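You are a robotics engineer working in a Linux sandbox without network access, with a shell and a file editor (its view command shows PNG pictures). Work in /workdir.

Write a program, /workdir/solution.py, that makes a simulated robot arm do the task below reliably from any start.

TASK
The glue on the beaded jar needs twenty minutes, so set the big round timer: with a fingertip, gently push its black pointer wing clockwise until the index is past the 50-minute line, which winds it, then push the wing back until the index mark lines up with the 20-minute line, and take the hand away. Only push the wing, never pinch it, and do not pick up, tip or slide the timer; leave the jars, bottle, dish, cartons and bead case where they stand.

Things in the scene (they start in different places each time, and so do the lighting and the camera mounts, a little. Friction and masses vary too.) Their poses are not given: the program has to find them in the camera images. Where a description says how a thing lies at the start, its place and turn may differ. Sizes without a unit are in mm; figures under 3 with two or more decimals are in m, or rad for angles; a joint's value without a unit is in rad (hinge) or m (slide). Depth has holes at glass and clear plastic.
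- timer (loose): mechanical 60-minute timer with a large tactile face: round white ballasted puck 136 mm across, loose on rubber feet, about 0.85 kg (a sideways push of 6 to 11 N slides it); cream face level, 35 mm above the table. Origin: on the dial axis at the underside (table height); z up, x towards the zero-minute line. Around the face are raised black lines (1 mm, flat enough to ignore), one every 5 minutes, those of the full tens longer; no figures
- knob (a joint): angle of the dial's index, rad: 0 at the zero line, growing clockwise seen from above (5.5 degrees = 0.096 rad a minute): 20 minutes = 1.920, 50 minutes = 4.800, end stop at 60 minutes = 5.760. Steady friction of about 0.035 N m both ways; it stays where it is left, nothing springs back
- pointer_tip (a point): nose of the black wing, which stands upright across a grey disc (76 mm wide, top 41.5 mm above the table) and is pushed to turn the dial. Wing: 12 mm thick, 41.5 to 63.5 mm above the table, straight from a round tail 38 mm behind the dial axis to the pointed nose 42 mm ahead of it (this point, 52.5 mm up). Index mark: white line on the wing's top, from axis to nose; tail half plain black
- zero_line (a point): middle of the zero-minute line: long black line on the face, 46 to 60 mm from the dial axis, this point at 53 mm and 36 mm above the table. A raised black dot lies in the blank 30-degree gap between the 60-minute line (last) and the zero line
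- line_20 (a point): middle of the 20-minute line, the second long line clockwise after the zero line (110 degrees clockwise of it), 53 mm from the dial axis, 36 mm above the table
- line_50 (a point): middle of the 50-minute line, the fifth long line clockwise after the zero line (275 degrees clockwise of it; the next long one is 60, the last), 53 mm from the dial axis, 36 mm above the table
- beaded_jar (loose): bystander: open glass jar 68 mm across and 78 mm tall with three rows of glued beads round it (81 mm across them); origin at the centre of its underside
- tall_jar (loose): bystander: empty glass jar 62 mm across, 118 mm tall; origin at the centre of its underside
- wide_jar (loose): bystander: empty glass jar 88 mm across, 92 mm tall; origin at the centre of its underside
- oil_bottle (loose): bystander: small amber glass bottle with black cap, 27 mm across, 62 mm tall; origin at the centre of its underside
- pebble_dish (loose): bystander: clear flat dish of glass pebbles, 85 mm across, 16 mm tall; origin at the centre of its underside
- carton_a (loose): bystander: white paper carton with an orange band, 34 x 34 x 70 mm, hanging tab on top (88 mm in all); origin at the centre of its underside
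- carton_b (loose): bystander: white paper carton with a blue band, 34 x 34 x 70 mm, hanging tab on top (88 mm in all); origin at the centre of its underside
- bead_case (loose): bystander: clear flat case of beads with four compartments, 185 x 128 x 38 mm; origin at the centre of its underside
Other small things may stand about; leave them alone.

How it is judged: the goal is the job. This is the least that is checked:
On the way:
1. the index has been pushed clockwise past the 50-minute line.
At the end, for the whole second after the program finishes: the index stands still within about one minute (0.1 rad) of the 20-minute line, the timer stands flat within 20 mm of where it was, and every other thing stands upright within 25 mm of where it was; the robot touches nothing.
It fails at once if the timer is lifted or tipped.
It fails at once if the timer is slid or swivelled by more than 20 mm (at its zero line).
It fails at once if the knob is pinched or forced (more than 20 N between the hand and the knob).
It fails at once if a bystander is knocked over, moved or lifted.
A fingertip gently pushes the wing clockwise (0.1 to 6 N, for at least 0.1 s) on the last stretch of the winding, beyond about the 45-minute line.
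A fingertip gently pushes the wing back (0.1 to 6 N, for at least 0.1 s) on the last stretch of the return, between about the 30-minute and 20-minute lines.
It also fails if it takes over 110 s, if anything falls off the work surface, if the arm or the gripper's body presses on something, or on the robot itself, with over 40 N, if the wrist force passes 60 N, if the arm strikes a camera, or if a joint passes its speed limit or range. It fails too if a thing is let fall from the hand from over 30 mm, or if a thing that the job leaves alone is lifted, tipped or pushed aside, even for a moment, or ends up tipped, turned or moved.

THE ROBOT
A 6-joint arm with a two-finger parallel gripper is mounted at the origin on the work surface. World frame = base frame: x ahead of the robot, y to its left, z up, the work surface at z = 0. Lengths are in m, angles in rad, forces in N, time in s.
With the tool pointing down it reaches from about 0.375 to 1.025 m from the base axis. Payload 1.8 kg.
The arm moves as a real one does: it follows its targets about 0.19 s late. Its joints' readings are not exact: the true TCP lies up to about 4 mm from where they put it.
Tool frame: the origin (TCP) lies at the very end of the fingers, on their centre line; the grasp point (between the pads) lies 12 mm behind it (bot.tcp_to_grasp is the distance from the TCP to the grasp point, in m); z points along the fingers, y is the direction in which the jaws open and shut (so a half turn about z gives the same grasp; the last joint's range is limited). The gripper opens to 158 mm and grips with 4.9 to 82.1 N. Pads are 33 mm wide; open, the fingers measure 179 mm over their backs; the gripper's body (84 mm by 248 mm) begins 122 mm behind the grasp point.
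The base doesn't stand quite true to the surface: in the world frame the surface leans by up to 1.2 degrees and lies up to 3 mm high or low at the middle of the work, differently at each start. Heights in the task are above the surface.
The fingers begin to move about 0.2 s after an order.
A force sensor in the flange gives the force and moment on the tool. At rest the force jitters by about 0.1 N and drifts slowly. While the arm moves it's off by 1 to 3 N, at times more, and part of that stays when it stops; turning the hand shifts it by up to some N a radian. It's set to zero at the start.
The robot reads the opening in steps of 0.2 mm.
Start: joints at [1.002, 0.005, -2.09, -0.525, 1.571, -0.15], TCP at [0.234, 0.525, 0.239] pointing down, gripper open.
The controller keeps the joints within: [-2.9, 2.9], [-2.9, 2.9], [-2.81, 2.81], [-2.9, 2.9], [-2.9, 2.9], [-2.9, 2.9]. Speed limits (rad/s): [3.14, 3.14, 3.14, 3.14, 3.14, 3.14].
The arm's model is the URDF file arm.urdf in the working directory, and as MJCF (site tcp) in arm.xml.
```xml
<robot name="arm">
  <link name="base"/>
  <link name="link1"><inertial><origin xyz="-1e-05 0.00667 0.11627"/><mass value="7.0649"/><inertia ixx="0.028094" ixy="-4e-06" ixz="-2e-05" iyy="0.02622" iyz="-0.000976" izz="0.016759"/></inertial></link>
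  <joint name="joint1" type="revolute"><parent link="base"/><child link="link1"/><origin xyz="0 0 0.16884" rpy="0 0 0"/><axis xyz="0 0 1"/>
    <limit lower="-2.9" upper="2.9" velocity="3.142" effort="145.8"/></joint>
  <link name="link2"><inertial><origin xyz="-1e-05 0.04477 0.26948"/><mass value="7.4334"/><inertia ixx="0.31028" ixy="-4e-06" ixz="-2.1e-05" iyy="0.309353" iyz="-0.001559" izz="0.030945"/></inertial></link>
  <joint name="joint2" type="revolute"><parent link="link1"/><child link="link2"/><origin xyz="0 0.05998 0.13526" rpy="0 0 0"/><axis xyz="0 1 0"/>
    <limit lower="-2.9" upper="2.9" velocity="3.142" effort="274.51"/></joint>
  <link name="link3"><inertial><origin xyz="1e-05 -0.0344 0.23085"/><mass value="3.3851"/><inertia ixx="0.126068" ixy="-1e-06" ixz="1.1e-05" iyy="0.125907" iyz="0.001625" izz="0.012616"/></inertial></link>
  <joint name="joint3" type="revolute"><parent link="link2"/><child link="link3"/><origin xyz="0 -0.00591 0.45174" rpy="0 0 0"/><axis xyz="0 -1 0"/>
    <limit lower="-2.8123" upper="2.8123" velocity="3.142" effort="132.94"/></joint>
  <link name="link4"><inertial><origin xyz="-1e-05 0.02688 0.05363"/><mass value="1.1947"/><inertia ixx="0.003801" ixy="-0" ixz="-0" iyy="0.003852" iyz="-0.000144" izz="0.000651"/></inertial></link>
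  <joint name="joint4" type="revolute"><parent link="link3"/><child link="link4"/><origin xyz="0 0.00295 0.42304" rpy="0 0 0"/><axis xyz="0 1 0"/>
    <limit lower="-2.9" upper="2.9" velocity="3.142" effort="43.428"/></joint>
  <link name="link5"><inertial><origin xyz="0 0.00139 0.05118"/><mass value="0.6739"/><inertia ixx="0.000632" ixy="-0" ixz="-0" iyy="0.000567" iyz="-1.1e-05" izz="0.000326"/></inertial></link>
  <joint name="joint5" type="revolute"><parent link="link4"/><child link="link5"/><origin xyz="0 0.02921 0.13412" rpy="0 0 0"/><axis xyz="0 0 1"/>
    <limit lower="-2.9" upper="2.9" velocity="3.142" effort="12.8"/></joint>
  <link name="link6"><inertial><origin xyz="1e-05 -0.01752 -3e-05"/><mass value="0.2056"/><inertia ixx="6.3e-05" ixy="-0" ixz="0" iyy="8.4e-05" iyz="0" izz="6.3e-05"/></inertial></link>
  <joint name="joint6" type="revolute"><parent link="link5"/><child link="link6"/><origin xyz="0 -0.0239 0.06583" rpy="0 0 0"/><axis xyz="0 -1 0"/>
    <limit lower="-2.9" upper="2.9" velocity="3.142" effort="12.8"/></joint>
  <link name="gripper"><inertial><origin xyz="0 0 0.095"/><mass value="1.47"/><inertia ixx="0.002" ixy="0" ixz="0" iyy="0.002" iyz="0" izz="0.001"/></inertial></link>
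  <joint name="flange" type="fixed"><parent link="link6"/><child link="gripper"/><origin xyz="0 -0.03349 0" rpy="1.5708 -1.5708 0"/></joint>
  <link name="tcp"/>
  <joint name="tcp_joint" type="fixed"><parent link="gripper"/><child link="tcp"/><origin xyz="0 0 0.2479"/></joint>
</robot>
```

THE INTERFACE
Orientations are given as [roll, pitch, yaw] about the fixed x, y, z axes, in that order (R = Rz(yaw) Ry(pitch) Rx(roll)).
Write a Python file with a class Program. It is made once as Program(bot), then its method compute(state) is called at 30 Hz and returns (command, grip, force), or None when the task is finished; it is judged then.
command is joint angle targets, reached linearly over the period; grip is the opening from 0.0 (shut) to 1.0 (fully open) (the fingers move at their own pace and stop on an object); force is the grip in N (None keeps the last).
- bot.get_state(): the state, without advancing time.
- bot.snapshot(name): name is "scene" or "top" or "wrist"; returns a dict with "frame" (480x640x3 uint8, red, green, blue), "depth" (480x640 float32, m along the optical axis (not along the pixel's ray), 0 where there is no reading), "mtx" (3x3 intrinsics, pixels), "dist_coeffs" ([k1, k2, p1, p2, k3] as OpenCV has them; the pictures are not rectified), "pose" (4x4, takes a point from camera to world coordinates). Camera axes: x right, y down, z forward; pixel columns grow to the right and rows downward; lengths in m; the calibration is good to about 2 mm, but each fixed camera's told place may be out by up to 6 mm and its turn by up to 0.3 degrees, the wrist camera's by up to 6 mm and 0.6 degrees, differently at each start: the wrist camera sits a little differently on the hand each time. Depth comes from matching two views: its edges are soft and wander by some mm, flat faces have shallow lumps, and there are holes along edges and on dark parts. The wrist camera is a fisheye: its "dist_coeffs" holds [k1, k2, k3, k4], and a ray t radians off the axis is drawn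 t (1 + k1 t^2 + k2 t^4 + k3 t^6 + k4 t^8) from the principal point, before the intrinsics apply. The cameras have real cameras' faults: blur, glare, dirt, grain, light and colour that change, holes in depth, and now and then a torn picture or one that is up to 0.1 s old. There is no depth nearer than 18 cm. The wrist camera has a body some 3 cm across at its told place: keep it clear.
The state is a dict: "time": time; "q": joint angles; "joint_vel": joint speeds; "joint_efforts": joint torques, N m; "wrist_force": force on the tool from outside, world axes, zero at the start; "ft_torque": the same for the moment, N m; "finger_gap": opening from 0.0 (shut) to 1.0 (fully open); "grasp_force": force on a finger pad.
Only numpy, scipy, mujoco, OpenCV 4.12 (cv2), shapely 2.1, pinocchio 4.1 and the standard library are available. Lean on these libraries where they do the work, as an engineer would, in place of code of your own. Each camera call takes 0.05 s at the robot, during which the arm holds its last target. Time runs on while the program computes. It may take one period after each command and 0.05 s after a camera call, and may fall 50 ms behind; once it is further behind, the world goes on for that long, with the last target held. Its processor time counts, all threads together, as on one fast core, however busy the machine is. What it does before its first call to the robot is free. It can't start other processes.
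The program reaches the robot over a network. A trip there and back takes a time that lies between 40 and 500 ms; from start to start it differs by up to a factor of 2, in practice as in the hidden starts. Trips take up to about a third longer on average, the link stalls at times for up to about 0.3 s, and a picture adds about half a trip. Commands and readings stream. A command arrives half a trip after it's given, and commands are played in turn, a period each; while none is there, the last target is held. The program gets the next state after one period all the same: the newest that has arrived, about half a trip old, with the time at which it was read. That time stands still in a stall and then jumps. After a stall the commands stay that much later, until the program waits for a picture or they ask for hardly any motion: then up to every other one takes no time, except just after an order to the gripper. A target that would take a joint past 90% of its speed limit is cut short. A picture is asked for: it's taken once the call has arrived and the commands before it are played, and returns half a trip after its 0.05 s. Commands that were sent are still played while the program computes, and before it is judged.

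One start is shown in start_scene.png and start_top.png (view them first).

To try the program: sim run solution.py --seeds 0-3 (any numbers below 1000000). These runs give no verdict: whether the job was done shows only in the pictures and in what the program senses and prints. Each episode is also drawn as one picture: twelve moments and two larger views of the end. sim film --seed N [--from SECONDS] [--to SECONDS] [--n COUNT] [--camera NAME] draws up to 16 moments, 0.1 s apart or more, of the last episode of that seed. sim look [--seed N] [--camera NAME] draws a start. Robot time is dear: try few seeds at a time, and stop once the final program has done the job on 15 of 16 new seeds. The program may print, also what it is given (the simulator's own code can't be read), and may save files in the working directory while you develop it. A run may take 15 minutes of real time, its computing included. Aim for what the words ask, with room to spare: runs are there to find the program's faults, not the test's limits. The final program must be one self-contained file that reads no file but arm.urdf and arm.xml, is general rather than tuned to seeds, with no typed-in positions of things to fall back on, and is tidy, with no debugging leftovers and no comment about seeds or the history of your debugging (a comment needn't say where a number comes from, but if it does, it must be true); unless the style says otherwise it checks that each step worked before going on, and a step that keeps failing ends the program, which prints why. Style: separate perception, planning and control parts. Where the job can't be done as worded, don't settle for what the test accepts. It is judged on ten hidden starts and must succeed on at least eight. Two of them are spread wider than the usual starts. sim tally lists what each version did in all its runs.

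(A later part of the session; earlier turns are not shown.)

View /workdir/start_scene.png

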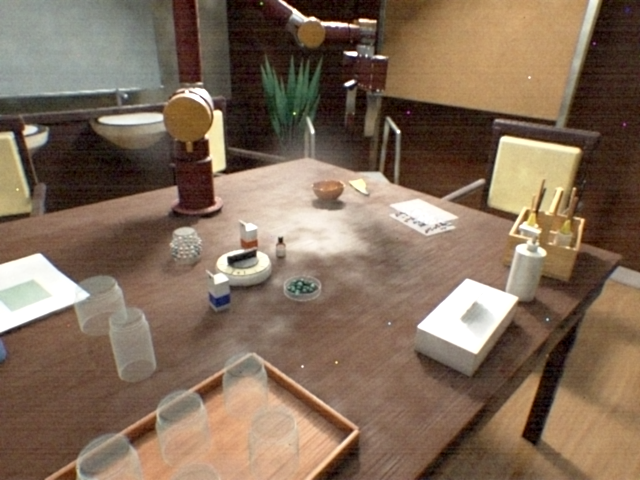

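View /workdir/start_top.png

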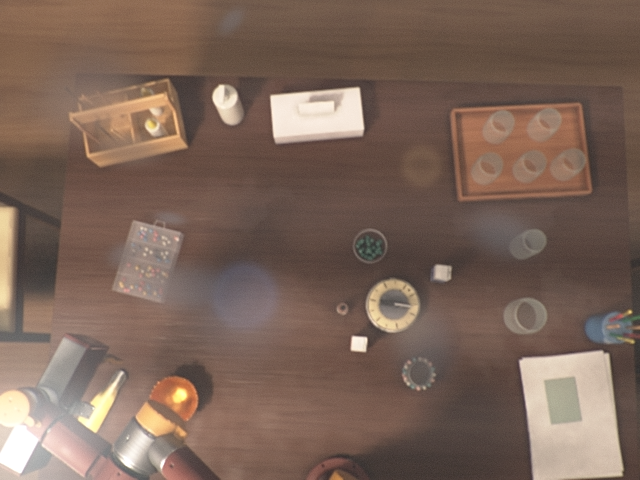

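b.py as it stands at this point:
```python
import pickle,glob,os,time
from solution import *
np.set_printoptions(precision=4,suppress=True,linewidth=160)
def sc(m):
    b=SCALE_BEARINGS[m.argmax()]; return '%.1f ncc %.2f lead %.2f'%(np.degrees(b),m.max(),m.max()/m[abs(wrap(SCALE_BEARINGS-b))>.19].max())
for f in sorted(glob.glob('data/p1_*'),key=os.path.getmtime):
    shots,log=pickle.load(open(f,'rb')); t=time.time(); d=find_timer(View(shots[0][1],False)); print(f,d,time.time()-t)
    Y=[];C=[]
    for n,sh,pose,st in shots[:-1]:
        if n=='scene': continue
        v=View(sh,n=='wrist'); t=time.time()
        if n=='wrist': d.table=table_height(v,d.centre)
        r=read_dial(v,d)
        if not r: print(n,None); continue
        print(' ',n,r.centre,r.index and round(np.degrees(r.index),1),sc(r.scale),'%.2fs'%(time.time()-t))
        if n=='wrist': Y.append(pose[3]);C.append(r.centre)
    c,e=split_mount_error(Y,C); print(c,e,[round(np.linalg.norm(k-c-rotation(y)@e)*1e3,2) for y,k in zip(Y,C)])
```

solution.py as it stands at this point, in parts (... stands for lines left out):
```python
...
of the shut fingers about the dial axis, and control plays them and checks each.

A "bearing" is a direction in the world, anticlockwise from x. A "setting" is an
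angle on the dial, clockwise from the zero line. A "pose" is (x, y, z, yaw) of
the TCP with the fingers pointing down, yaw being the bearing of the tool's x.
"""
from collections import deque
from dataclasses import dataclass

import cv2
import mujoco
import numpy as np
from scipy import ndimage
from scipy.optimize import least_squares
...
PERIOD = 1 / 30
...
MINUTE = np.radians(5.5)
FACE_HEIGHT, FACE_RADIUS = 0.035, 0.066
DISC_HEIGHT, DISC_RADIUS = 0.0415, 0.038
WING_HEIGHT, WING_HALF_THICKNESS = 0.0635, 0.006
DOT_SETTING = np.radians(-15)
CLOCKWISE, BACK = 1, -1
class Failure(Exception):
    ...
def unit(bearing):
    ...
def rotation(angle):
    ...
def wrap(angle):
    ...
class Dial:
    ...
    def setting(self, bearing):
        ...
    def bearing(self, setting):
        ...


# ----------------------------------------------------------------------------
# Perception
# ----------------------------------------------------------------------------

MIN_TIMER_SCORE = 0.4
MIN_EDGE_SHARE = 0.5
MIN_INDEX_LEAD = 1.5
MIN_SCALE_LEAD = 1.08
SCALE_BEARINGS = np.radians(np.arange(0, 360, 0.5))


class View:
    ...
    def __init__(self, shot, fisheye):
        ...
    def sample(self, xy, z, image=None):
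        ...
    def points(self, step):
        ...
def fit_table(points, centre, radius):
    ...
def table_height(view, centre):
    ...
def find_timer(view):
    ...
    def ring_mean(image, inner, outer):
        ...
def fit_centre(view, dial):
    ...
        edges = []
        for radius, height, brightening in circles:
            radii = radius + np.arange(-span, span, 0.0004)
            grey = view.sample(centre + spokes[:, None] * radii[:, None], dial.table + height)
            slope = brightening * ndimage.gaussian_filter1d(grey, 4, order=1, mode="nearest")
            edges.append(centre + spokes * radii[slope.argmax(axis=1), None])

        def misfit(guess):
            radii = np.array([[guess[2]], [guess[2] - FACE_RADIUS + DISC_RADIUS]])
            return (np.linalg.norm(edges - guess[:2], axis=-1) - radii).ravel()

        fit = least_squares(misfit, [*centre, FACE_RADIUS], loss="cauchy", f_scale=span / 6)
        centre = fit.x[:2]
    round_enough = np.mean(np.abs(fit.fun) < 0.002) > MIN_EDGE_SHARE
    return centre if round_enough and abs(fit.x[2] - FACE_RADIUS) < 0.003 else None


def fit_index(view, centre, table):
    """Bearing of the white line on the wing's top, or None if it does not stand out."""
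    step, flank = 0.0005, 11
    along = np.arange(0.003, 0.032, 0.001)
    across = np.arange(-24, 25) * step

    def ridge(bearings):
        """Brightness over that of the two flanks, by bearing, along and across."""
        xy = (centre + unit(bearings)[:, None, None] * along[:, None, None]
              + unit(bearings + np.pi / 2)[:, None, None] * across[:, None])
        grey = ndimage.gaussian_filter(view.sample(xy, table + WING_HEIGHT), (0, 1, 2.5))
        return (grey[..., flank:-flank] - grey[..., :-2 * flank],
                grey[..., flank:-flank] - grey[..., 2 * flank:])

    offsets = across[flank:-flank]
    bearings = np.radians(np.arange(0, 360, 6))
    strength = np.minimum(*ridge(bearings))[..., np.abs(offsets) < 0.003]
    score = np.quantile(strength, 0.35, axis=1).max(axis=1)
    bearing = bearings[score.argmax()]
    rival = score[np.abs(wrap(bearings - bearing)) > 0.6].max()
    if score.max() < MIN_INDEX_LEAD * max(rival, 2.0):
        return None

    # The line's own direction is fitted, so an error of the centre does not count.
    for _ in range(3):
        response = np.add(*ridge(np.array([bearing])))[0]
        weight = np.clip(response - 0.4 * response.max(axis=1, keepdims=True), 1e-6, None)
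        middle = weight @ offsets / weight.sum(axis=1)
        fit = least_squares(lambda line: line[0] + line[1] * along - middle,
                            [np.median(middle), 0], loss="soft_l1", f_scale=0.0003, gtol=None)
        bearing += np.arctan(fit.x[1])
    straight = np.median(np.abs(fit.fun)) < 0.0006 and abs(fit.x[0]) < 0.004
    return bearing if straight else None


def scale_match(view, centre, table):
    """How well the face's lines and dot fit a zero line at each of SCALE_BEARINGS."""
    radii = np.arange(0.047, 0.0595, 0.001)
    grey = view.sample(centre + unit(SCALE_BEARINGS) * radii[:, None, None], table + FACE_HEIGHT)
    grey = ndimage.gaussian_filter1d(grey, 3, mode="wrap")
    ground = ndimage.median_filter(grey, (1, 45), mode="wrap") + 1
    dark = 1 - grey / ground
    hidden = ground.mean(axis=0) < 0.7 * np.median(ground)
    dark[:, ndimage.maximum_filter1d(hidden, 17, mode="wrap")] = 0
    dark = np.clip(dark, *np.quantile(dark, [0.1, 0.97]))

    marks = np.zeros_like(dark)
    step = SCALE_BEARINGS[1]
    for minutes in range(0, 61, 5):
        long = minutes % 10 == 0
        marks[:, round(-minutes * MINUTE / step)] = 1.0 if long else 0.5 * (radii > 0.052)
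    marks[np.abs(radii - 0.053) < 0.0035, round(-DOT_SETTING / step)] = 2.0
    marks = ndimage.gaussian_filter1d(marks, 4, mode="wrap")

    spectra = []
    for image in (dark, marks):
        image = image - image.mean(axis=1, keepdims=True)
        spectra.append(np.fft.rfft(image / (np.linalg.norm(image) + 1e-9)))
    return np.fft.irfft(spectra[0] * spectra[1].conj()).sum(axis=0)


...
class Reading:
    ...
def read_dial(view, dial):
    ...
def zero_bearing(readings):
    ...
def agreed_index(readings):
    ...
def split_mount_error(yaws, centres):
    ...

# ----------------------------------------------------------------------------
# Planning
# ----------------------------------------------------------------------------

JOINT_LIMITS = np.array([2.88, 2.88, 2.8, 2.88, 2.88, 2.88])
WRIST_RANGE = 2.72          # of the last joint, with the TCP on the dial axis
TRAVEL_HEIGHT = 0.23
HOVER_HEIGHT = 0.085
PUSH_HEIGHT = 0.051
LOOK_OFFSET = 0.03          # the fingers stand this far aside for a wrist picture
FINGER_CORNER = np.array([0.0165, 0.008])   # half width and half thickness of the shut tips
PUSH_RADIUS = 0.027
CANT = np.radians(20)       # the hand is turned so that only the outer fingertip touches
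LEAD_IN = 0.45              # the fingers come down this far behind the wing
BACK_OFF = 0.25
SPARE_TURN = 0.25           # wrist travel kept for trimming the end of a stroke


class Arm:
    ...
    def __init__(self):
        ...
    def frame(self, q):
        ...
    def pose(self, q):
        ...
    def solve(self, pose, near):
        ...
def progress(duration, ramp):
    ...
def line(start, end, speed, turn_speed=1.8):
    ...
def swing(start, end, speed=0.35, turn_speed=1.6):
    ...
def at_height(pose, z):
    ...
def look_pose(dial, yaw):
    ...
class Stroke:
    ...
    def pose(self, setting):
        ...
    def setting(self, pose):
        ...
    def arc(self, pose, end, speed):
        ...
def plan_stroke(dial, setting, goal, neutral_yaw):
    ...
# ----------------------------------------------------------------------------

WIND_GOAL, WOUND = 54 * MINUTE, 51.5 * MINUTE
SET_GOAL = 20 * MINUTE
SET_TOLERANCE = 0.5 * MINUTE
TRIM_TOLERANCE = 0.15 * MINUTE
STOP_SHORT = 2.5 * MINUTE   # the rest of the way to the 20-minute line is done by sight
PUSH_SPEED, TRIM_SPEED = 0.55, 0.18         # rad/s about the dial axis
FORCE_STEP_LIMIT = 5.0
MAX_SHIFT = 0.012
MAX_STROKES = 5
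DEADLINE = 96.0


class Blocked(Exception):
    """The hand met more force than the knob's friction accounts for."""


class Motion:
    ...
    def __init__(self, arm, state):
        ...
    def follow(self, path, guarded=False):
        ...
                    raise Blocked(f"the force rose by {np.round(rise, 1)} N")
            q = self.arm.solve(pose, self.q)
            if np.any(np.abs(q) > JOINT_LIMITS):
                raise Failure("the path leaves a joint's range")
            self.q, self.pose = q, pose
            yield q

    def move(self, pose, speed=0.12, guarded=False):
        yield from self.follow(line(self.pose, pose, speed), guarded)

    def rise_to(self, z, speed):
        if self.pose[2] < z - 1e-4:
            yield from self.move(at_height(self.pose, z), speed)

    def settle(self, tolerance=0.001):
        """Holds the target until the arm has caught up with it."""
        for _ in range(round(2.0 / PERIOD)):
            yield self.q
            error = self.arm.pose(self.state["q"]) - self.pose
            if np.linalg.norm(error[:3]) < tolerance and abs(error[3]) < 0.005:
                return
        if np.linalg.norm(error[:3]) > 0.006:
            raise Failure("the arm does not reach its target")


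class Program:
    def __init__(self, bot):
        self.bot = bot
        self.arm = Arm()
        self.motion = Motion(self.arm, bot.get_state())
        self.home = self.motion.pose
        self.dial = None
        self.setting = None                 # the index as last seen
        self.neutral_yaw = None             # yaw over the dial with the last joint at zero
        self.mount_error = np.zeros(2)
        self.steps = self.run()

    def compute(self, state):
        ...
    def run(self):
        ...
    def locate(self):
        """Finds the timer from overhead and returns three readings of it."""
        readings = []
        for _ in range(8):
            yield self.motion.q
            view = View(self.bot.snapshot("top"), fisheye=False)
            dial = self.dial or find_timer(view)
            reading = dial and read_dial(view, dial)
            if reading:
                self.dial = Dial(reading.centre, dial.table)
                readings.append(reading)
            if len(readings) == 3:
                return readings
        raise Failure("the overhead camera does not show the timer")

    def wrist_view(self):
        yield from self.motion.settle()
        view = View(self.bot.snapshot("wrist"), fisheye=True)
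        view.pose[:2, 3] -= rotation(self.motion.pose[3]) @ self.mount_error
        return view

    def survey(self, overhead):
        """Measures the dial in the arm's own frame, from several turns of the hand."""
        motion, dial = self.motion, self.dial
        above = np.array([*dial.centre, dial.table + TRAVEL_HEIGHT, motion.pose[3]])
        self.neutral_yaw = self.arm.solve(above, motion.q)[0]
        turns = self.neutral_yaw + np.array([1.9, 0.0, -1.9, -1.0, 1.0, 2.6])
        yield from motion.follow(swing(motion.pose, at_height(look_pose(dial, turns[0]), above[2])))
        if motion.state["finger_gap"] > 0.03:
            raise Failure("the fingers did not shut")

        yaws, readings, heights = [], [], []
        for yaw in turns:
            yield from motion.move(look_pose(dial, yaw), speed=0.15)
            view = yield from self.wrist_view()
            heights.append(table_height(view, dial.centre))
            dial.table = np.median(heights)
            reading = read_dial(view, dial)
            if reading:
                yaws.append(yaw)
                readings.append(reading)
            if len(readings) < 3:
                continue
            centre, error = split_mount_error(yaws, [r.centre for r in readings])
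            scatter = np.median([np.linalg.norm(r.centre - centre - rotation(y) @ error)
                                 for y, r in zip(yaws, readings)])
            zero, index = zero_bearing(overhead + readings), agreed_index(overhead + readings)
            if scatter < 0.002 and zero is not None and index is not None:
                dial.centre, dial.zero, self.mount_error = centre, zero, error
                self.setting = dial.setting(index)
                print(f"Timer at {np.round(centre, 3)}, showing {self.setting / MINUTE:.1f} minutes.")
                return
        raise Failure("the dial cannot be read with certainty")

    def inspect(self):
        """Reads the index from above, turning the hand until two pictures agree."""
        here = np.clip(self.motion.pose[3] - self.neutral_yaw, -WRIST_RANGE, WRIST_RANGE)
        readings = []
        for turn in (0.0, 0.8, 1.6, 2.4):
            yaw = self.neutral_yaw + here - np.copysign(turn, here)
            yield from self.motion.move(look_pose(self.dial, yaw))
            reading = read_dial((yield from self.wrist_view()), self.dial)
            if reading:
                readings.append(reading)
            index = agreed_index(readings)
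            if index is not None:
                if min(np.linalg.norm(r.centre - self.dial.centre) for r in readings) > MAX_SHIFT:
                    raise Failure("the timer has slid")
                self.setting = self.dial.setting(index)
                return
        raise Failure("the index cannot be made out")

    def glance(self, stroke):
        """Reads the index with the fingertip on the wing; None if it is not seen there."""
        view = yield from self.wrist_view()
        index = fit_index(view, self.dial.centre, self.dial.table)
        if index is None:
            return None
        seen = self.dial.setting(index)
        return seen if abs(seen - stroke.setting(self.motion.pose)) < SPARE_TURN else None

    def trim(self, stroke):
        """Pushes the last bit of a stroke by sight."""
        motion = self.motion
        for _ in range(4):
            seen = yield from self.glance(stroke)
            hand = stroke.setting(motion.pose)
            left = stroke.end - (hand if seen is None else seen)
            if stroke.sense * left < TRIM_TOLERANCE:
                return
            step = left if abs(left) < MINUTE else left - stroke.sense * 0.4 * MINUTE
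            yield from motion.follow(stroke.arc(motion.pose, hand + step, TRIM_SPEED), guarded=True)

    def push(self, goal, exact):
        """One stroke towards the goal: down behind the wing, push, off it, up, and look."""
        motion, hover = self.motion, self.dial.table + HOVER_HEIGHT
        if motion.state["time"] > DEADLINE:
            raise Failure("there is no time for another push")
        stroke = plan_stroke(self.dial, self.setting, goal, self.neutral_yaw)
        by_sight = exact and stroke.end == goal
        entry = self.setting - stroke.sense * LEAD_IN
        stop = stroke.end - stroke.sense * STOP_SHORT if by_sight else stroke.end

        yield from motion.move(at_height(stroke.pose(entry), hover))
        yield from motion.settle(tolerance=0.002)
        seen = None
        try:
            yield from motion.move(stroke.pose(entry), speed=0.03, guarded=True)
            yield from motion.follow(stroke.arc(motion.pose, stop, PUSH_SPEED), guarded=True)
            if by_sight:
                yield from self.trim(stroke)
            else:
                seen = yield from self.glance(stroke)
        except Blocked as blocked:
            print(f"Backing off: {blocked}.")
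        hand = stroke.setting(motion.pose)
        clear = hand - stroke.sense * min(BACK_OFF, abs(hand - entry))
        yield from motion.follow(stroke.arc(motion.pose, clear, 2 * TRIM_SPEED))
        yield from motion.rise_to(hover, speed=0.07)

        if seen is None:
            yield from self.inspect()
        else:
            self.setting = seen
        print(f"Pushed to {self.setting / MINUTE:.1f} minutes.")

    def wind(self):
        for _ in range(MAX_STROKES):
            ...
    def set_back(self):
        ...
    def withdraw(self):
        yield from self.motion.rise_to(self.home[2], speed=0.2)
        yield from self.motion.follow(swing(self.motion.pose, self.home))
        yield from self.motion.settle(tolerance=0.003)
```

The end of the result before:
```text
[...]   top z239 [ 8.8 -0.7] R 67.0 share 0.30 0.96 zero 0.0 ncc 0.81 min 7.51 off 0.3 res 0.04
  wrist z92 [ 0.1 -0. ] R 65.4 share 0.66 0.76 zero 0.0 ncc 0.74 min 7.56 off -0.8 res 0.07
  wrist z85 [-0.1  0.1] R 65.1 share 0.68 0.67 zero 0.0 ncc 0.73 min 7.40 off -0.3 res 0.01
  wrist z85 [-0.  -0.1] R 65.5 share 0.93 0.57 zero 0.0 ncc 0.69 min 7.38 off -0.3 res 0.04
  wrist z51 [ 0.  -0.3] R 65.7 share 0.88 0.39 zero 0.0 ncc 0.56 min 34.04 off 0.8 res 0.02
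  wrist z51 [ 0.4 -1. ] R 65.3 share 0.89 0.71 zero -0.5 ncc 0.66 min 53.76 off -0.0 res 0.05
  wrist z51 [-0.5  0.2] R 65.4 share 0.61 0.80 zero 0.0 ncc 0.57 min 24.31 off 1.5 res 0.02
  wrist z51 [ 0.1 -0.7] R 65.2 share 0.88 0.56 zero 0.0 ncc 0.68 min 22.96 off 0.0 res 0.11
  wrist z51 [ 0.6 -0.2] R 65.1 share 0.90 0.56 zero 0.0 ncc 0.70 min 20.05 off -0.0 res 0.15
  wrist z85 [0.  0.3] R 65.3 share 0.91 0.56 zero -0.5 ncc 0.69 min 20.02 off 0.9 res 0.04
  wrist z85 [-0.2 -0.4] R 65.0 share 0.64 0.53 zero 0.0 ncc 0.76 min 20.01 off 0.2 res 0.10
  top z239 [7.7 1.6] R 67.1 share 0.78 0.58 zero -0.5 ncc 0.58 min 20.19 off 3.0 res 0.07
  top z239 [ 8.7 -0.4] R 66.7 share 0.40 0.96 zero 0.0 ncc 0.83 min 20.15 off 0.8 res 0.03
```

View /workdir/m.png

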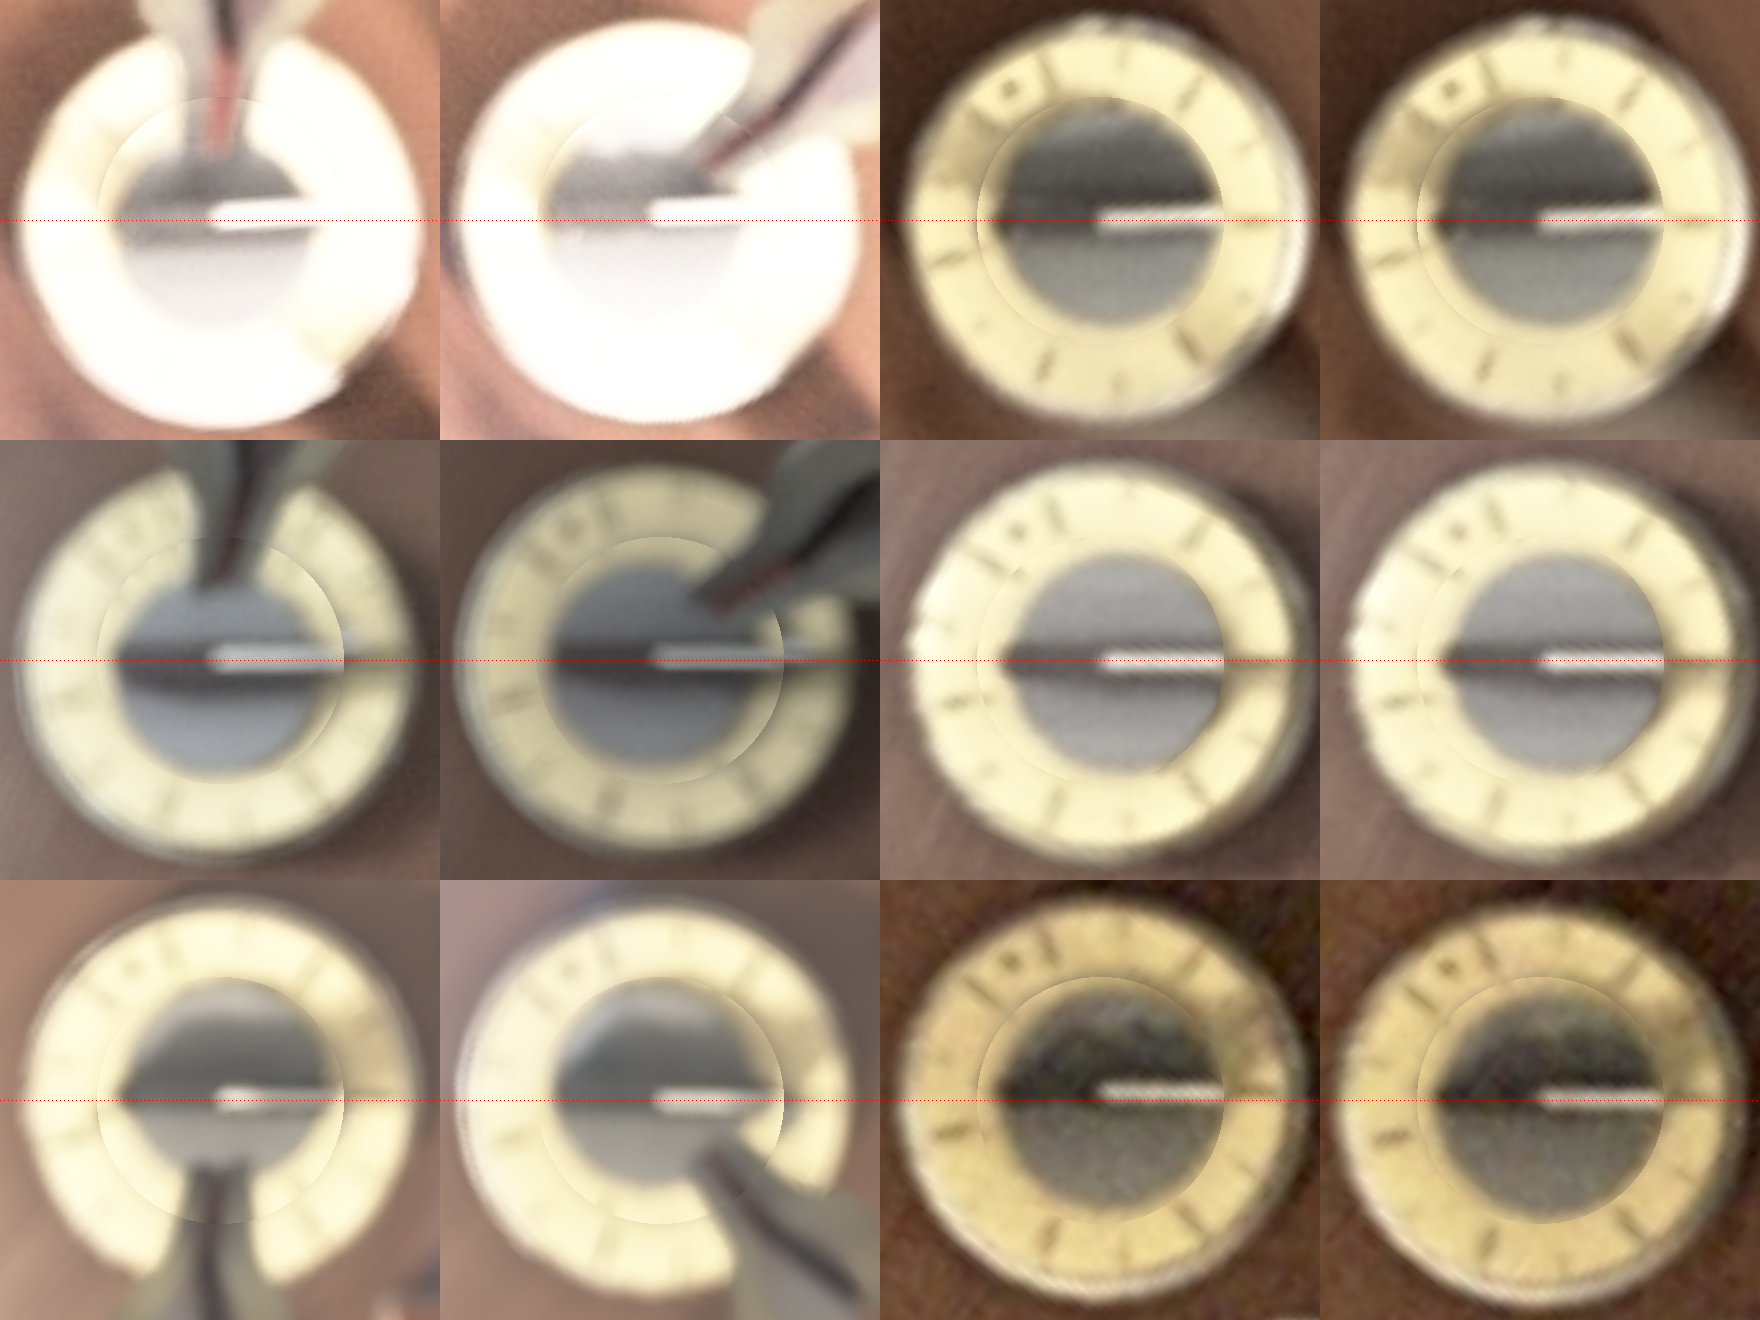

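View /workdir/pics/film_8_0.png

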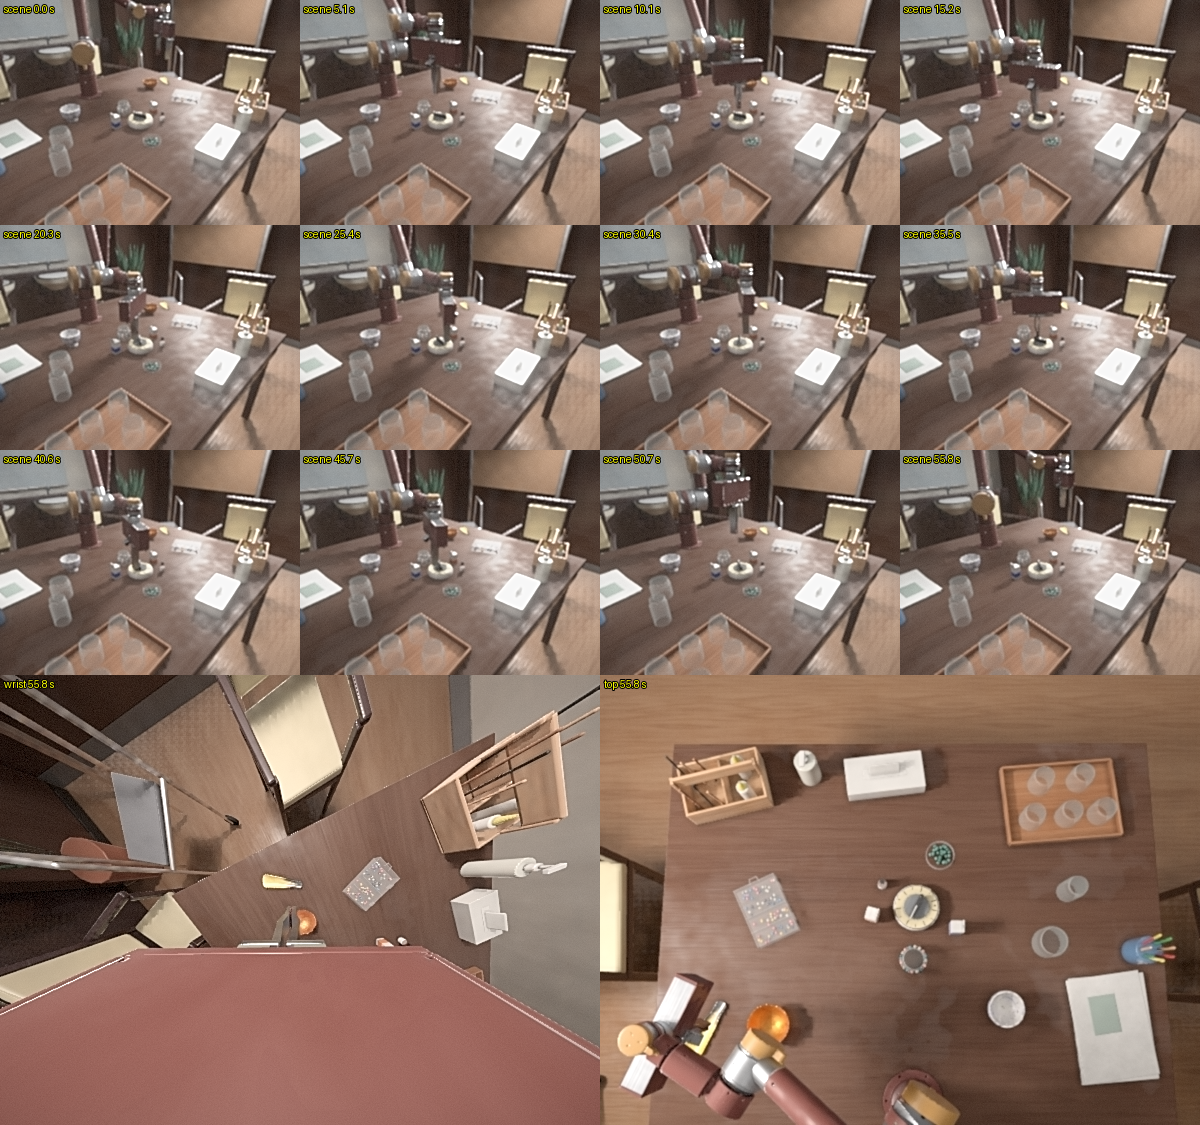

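```bash
cd /workdir; cat > ed.py <<'E'
s=open('solution.py').read()
def rep(a,b):
    global s
    assert s.count(a)==1,a; s=s.replace(a,b)
def between(a,b,new):
    global s
    i=s.index(a); j=s.index(b,i); s=s[:i]+new+s[j:]
between("        def misfit(guess):","def scale_match",'''        def misfit(guess):
            return (np.linalg.norm(edges - guess[:2], axis=-1) - guess[2:, None]).ravel()

        start = np.append(centre, np.median(np.linalg.norm(edges - centre, axis=-1), axis=1))
        fit = least_squares(misfit, start, loss="cauchy", f_scale=span / 5)
        centre = fit.x[:2]
    round_enough = np.mean(np.abs(fit.fun.reshape(2, -1)) < 0.002, axis=1).max() > MIN_EDGE_SHARE
    return centre if round_enough and abs(fit.x[2] - FACE_RADIUS) < 0.004 else None


def fit_index(view, centre, table):
    """Bearing of the white line on the wing's top, or None if it does not stand out."""
    along = np.arange(0.003, 0.032, 0.001)
    across = np.arange(-24, 25) * 0.0005

    def strips(bearings):
        """Grey values on the wing's top, by bearing, along and across."""
        xy = (centre + unit(bearings)[:, None, None] * along[:, None, None]
              + unit(bearings + np.pi / 2)[:, None, None] * across[:, None])
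        return ndimage.gaussian_filter(view.sample(xy, table + WING_HEIGHT), (0, 1, 2.5))

    bearings = np.radians(np.arange(0, 360, 5))
    grey = strips(bearings)
    ridge = grey - np.maximum(np.roll(grey, 11, axis=2), np.roll(grey, -11, axis=2))
    score = np.quantile(ridge, 0.4, axis=1) * (np.abs(across) < 0.004)
    row, column = np.unravel_index(score.argmax(), score.shape)
    bearing, offset = bearings[row], across[column]
    rival = score[np.abs(wrap(bearings - bearing)) > 0.7].max()
    if score.max() < MIN_INDEX_LEAD * max(rival, 2.0):
        return None

    # The line's own direction is fitted, so an error of the centre does not count.
    # A cross-section counts as far as both edges of the line show in it.
    for _ in range(3):
        slope = np.gradient(strips(np.array([bearing]))[0], axis=1)
        edges = np.array([np.clip(-side * slope, 1e-6, None)
                          * (np.abs(across - offset - side * 0.0035) < 0.0035) for side in (-1, 1)])
        peaks = edges.max(axis=2)
        crests = np.clip(edges - 0.5 * peaks[..., None], 0, None)
        middle = (crests @ across / crests.sum(axis=2)).mean(axis=0)
        clarity = peaks.min(axis=0)
        weight = np.minimum(clarity / np.quantile(clarity, 0.7), 1) ** 2
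        fit = least_squares(lambda line: weight * (line[0] + line[1] * along - middle),
                            [offset, 0], loss="soft_l1", f_scale=0.0002, gtol=None)
        offset, bearing = fit.x[0], bearing + np.arctan(fit.x[1])
    straight = np.median(np.abs(fit.fun)) < 0.0004 and abs(offset) < 0.005
    return bearing if straight else None


''')
rep("MIN_EDGE_SHARE = 0.5","MIN_EDGE_SHARE = 0.6")
rep("PUSH_HEIGHT = 0.051","PUSH_HEIGHT = 0.053")
rep("PUSH_RADIUS = 0.027","PUSH_RADIUS = 0.025")
rep("HOVER_HEIGHT = 0.085","HOVER_HEIGHT = 0.088")
rep("maxlen=30","maxlen=16")
rep("PUSH_SPEED, TRIM_SPEED = 0.55, 0.18 ","PUSH_SPEED, TRIM_SPEED = 0.5, 0.18  ")
rep("DEADLINE = 96.0","LAST_START = 88.0           # s; a stroke begun later would not end in time")
rep("> DEADLINE","> LAST_START")
rep('''        self.mount_error = np.zeros(2)
''','''        self.mount_error = np.zeros(2)      # of the wrist camera, sideways
        self.overhead_dial = None           # the dial where the overhead camera puts it
        self.wrist_bias = 0.0               # wrist less overhead reading near the 20-minute line
''')
rep('''            if len(readings) == 3:
                return readings
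''','''            if len(readings) == 3:
                self.overhead_dial = replace(self.dial)
                return readings
''')
rep("import dataclass","import dataclass, replace")
between("    def inspect(self):","    def glance",'''    def agreed_setting(self, readings, dial):
        """The setting on which the readings agree, or None. The timer must not have moved."""
        index = agreed_index(readings)
        if index is None:
            return None
        if min(np.linalg.norm(reading.centre - dial.centre) for reading in readings) > MAX_SHIFT:
            raise Failure("the timer has slid")
        return self.dial.setting(index)

    def read_from_wrist(self):
        """Reads the index from above the dial, turning the hand until two pictures agree."""
        here = np.clip(self.motion.pose[3] - self.neutral_yaw, -WRIST_RANGE, WRIST_RANGE)
        readings = []
        for turn in (0.0, 0.9, 1.8):
            yaw = self.neutral_yaw + here - np.copysign(turn, here)
            yield from self.motion.travel(look_pose(self.dial, yaw))
            reading = read_dial((yield from self.wrist_view()), self.dial)
            readings += [reading] if reading else []
            setting = self.agreed_setting(readings, self.dial)
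            if setting is not None:
                return setting
        return None

    def read_from_overhead(self):
        """Takes the hand away and reads the index until two overhead pictures agree."""
        yield from self.withdraw()
        readings = []
        for _ in range(4):
            reading = read_dial((yield from self.overhead_view()), self.overhead_dial)
            readings += [reading] if reading else []
            setting = self.agreed_setting(readings, self.overhead_dial)
            if setting is not None:
                return setting
        return None

    def read(self, *ways):
        for way in ways:
            setting = yield from way()
            if setting is not None:
                return setting
        raise Failure("neither camera can make out the index")

''')
rep('''            yield self.motion.q
            view = View(self.bot.snapshot("top"), fisheye=False)
''','''            view = yield from self.overhead_view()
''')
rep('''    def wrist_view(self):''','''    def overhead_view(self):
        yield self.motion.q
        return View(self.bot.snapshot("top"), fisheye=False)

    def wrist_view(self):''')
between("        above = np.array(","        yaws, readings",'''        above = np.append(dial.centre, motion.pose[2:])
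        self.neutral_yaw = self.arm.solve(above, motion.q)[0]

''')
rep('''        for yaw in turns:
            yield from motion.move(look_pose(dial, yaw), speed=0.15)
''','''        for yaw in self.neutral_yaw + np.array([1.9, 0.0, -1.9, -1.0, 1.0, 2.6]):
            yield from motion.travel(look_pose(dial, yaw))
''')
rep("TRAVEL_HEIGHT = 0.23\n","TRAVEL_Z = 0.235\n")
rep('''    def settle(self''','''    def travel(self, pose):
        """Moves to a pose in the air, over the top of the bystanders unless it is close by."""
        if np.linalg.norm((pose - self.pose)[:2]) > 0.09:
            yield from self.rise_to(TRAVEL_Z, speed=0.2)
            yield from self.follow(swing(self.pose, at_height(pose, TRAVEL_Z)))
            if self.state["finger_gap"] > 0.03:
                raise Failure("the fingers are not shut")
        if not np.allclose(pose, self.pose):
            yield from self.move(pose, speed=0.15)

    def settle(self''')
rep("def move(self, pose, speed=0.12,","def move(self, pose, speed,")
rep("self.home = self.motion.pose","self.home = at_height(self.motion.pose, TRAVEL_Z)")
between("    def trim(self","    def push",'''    def trim(self, stroke):
        """Pushes the last bit of a stroke by sight and returns the last glance."""
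        motion = self.motion
        seen = yield from self.glance(stroke)
        slack = 0.0
        for _ in range(3):
            hand = stroke.setting(motion.pose)
            if seen is not None:
                slack = seen - self.wrist_bias - hand
            left = stroke.end - hand - slack
            if stroke.sense * left < TRIM_TOLERANCE:
                break
            step = left if abs(left) < MINUTE else left - stroke.sense * 0.5 * MINUTE
            yield from motion.follow(stroke.arc(motion.pose, hand + step, TRIM_SPEED), guarded=True)
            seen = yield from self.glance(stroke)
        return seen

''')
rep("yield from motion.move(at_height(stroke.pose(entry), hover))","yield from motion.travel(at_height(stroke.pose(entry), hover))")
rep('''        if seen is None:
            yield from self.inspect()
''','''        if by_sight:
            self.setting = yield from self.read(self.read_from_overhead, self.read_from_wrist)
            if seen is not None:
                self.wrist_bias = np.clip(seen - self.setting, -SET_TOLERANCE, SET_TOLERANCE)
        elif seen is None:
            self.setting = yield from self.read(self.read_from_wrist, self.read_from_overhead)
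''')
rep('''        yield from self.motion.rise_to(self.home[2], speed=0.2)
        yield from self.motion.follow(swing(self.motion.pose, self.home))
''','''        yield from self.motion.travel(self.home)
''')
open('solution.py','w').write(s)
E
python3 ed.py; python3 b.py; python3 e.py 3
```

```text
data/p1_346749.pkl Dial(centre=array([0.616, 0.148]), table=np.float64(-0.002664490067864657), zero=0.0) 0.3323187828063965
  top [0.6165 0.1505] 278.2 315.0 ncc 0.75 lead 1.36 0.08s
  wrist [0.6174 0.1355] 278.9 315.5 ncc 0.55 lead 1.00 0.08s
  wrist [0.6127 0.1408] 278.9 315.5 ncc 0.71 lead 1.39 0.07s
  wrist [0.6176 0.1452] 279.0 315.5 ncc 0.72 lead 1.35 0.07s
  wrist [0.6217 0.1395] 278.6 316.0 ncc 0.61 lead 1.35 0.06s
[0.6174 0.1403] [-0.0027  0.0039] [np.float64(0.44), np.float64(0.19), np.float64(0.29), np.float64(0.49)]
data/p1_313336.pkl Dial(centre=array([ 0.528, -0.032]), table=np.float64(0.0018250033127509557), zero=0.0) 0.30422234535217285
  top [ 0.5257 -0.0306] 77.1 128.0 ncc 0.67 lead 1.39 0.14s
  wrist [ 0.526  -0.0276] 77.4 128.0 ncc 0.72 lead 1.32 0.07s
  wrist [ 0.5255 -0.0266] 77.7 128.0 ncc 0.63 lead 1.27 0.08s
  wrist [ 0.5253 -0.0255] 77.6 128.0 ncc 0.62 lead 1.05 0.08s
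  wrist [ 0.5257 -0.026 ] 77.6 128.0 ncc 0.68 lead 1.43 0.09s
[ 0.5256 -0.0264] [-0.0006  0.    ] [np.float64(0.59), np.float64(0.45), np.float64(0.31), np.float64(0.48)]
data/p1_326262.pkl Dial(centre=array([0.556, 0.024]), table=np.float64(0.002425361188099382), zero=0.0) 0.32744932174682617
  top [0.5569 0.0255] 289.0 330.0 ncc 0.75 lead 1.25 0.12s
  wrist [0.5536 0.0227] 289.4 330.0 ncc 0.67 lead 1.13 0.10s
  wrist [0.548  0.0224] 289.5 329.5 ncc 0.57 lead 1.29 0.11s
  wrist [0.5444 0.0278] 289.3 330.0 ncc 0.71 lead 1.38 0.09s
  wrist [0.5509 0.0303] 289.1 330.0 ncc 0.59 lead 1.17 0.06s
[0.5492 0.0258] [-0.0042 -0.0021] [np.float64(1.1), np.float64(1.17), np.float64(0.55), np.float64(0.4)]
data/p1_380110.pkl Dial(centre=array([ 0.6  , -0.072]), table=np.float64(0.006854567595190486), zero=0.0) 0.25341296195983887
  top [ 0.5997 -0.0725] 150.6 170.0 ncc 0.76 lead 1.30 0.10s
  wrist [ 0.6031 -0.0684] 149.3 170.5 ncc 0.68 lead 1.28 0.07s
  wrist [ 0.6008 -0.0708] 149.8 170.0 ncc 0.61 lead 1.00 0.10s
  wrist [ 0.5981 -0.0686] 149.6 170.0 ncc 0.72 lead 1.37 0.08s
  wrist [ 0.5994 -0.0668] 150.6 170.0 ncc 0.49 lead 1.63 0.10s
[ 0.6004 -0.0686] [-0.0008 -0.0021] [np.float64(0.55), np.float64(0.1), np.float64(0.47), np.float64(0.71)]
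data/d_338482.pkl
  top z232 [ 4.4 -0.2] R 68.1 share 0.61 0.97 zero 0.0 ncc 0.81 min 11.27 off 0.2 res 0.04
  top z232 [ 4.3 -0. ] R 68.1 share 0.63 0.96 zero 0.0 ncc 0.79 min 11.26 off 0.3 res 0.04
  top z232 [ 4.3 -0.1] R 68.1 share 0.61 0.97 zero 0.0 ncc 0.80 min 11.25 off 0.2 res 0.05
  wrist z87 [-0.6  2.6] R 68.2 share 0.90 0.67 zero -107.5 ncc 0.35 min 11.09 off 2.6 res 0.01
  wrist z85 [ 0.7 -1.3] R 68.2 share 0.93 0.78 zero 161.5 ncc 0.16 min 11.37 off 0.0 res 0.03
  wrist z85 [-1.7 -1.4] R 68.4 share 0.92 0.83 zero 132.5 ncc 0.22 min 11.07 off -0.8 res 0.08
  wrist z51 [-3.2  0. ] R 68.3 share 0.91 0.59 zero 91.5 ncc 0.20 min 53.74 off 0.8 res 0.02
  wrist z51 [1.6 1.3] R 68.3 share 0.71 0.76 zero -165.5 ncc 0.30 min 21.81 off 2.1 res 0.01
  wrist z51 [0.9 2.6] R 68.1 share 0.86 0.73 zero -168.5 ncc 0.25 min 20.34 off 2.7 res 0.03
  wrist z51 [0.9 2.2] R 68.1 share 0.83 0.78 zero -109.5 ncc 0.26 min 19.50 off 2.4 res 0.03
  wrist z85 [0.5 1.9] R 68.2 share 0.83 0.78 zero 1.5 ncc 0.31 min 19.48 off 2.5 res 0.03
  wrist z85 [1.3 1.2] R 68.4 share 0.90 0.77 zero 31.0 ncc 0.30 min 19.57 off 2.9 res 0.01
  top z232 [4.7 0. ] R 67.9 share 0.61 0.84 zero 0.0 ncc 0.82 min 19.45 off -0.4 res 0.03
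  top z232 [ 4.9 -0. ] R 67.7 share 0.61 0.83 zero 0.0 ncc 0.83 min 19.42 off -0.3 res 0.03
data/d_346749.pkl
  top z238 [-1.5 10.2] R 64.6 share 0.90 0.57 zero 0.0 ncc 0.76 min 6.68 off -0.9 res 0.14
  top z238 [-1.4 10.2] R 64.7 share 0.86 0.50 zero 0.0 ncc 0.75 min 6.71 off -0.9 res 0.14
  top z238 [-1.5 10.2] R 64.6 share 0.87 0.52 zero 0.0 ncc 0.75 min 6.72 off -0.8 res 0.15
  wrist z86 [-0.7 -0.6] R 65.5 share 0.84 0.88 zero 0.5 ncc 0.59 min 6.71 off 1.2 res 0.00
  wrist z85 [-0.3 -0.1] R 65.2 share 0.77 0.83 zero 0.0 ncc 0.72 min 6.57 off -0.2 res 0.07
  wrist z85 [-1.1 -0.3] R 64.6 share 0.92 0.80 zero 0.5 ncc 0.67 min 6.62 off 1.8 res 0.02
  wrist z51 [-0.7 -0.2] R 64.6 share 0.92 0.74 zero 0.5 ncc 0.65 min 29.29 off -0.8 res 0.05
  wrist z51 [-0.9  0.4] R 64.9 share 0.88 0.77 zero 0.5 ncc 0.63 min 53.99 off -0.5 res 0.02
  wrist z51 [-0.7  0. ] R 65.3 share 0.77 0.83 zero 0.0 ncc 0.56 min 22.22 off 0.8 res 0.01
  wrist z51 [-0.3  0.6] R 65.4 share 0.81 0.74 zero 55.5 ncc 0.51 min 20.39 off 1.2 res 0.01
  wrist z51 [-0.9  0.8] R 65.8 share 0.74 0.81 zero 55.5 ncc 0.50 min 19.96 off 1.7 res 0.03
  wrist z85 [-0.5 -0.2] R 65.7 share 0.94 0.76 zero 0.0 ncc 0.66 min 19.99 off 0.3 res 0.03
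  wrist z85 [-1.2 -0.3] R 65.2 share 0.79 0.89 zero 0.5 ncc 0.69 min 20.00 off 0.5 res 0.03
  top z238 [-1.4 10.9] R 64.5 share 0.90 0.52 zero -0.5 ncc 0.74 min 19.98 off -0.3 res 0.02
  top z238 [-1.3 10.8] R 64.6 share 0.92 0.52 zero -0.5 ncc 0.73 min 19.98 off -0.5 res 0.03
data/d_326262.pkl
  top z239 [ 8.1 -0.8] R 68.3 share 0.59 0.92 zero 0.0 ncc 0.77 min 7.43 off 0.7 res 0.08
  top z239 [ 8.1 -0.5] R 68.1 share 0.59 0.93 zero 0.0 ncc 0.77 min 7.40 off 0.7 res 0.10
  top z239 [ 8.4 -0.7] R 68.3 share 0.56 0.94 zero 0.0 ncc 0.79 min 7.47 off 0.6 res 0.07
  wrist z92 [ 0.  -0.3] R 65.3 share 0.66 0.80 zero 0.0 ncc 0.76 min 7.48 off -0.6 res 0.03
  wrist z85 [-0.1 -0.4] R 64.8 share 0.63 0.70 zero 0.0 ncc 0.74 min 7.41 off -0.1 res 0.02
  wrist z85 [-0.  -0.1] R 65.5 share 0.93 0.58 zero 0.0 ncc 0.69 min 7.42 off -0.2 res 0.06
  wrist z51 [-0.  -0.3] R 65.6 share 0.91 0.53 zero 0.0 ncc 0.55 min 34.05 off 0.7 res 0.01
  wrist z51 [ 0.4 -1.2] R 65.3 share 0.89 0.70 zero -0.5 ncc 0.65 min 53.80 off 0.2 res 0.03
  wrist z51 [-0.5  0.1] R 65.4 share 0.61 0.80 zero 0.0 ncc 0.57 min 24.30 off 1.4 res 0.02
  wrist z51 [ 0.2 -0.5] R 65.2 share 0.87 0.42 zero 0.0 ncc 0.68 min 23.05 off 0.1 res 0.07
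  wrist z51 [ 0.6 -0.3] R 65.2 share 0.90 0.56 zero 0.0 ncc 0.70 min 20.17 off -0.1 res 0.11
  wrist z85 [-0.   0.2] R 65.3 share 0.91 0.61 zero -0.5 ncc 0.70 min 20.01 off 0.7 res 0.02
  wrist z85 [-0.2 -1.7] R 64.1 share 0.58 0.74 zero 0.5 ncc 0.71 min 20.25 off -0.8 res 0.02
  top z239 [ 8.  -0.5] R 68.3 share 0.62 0.90 zero 0.0 ncc 0.78 min 20.16 off 1.1 res 0.06
  top z239 [ 8.3 -0.6] R 68.3 share 0.61 0.96 zero 0.0 ncc 0.81 min 20.12 off 0.9 res 0.03
```

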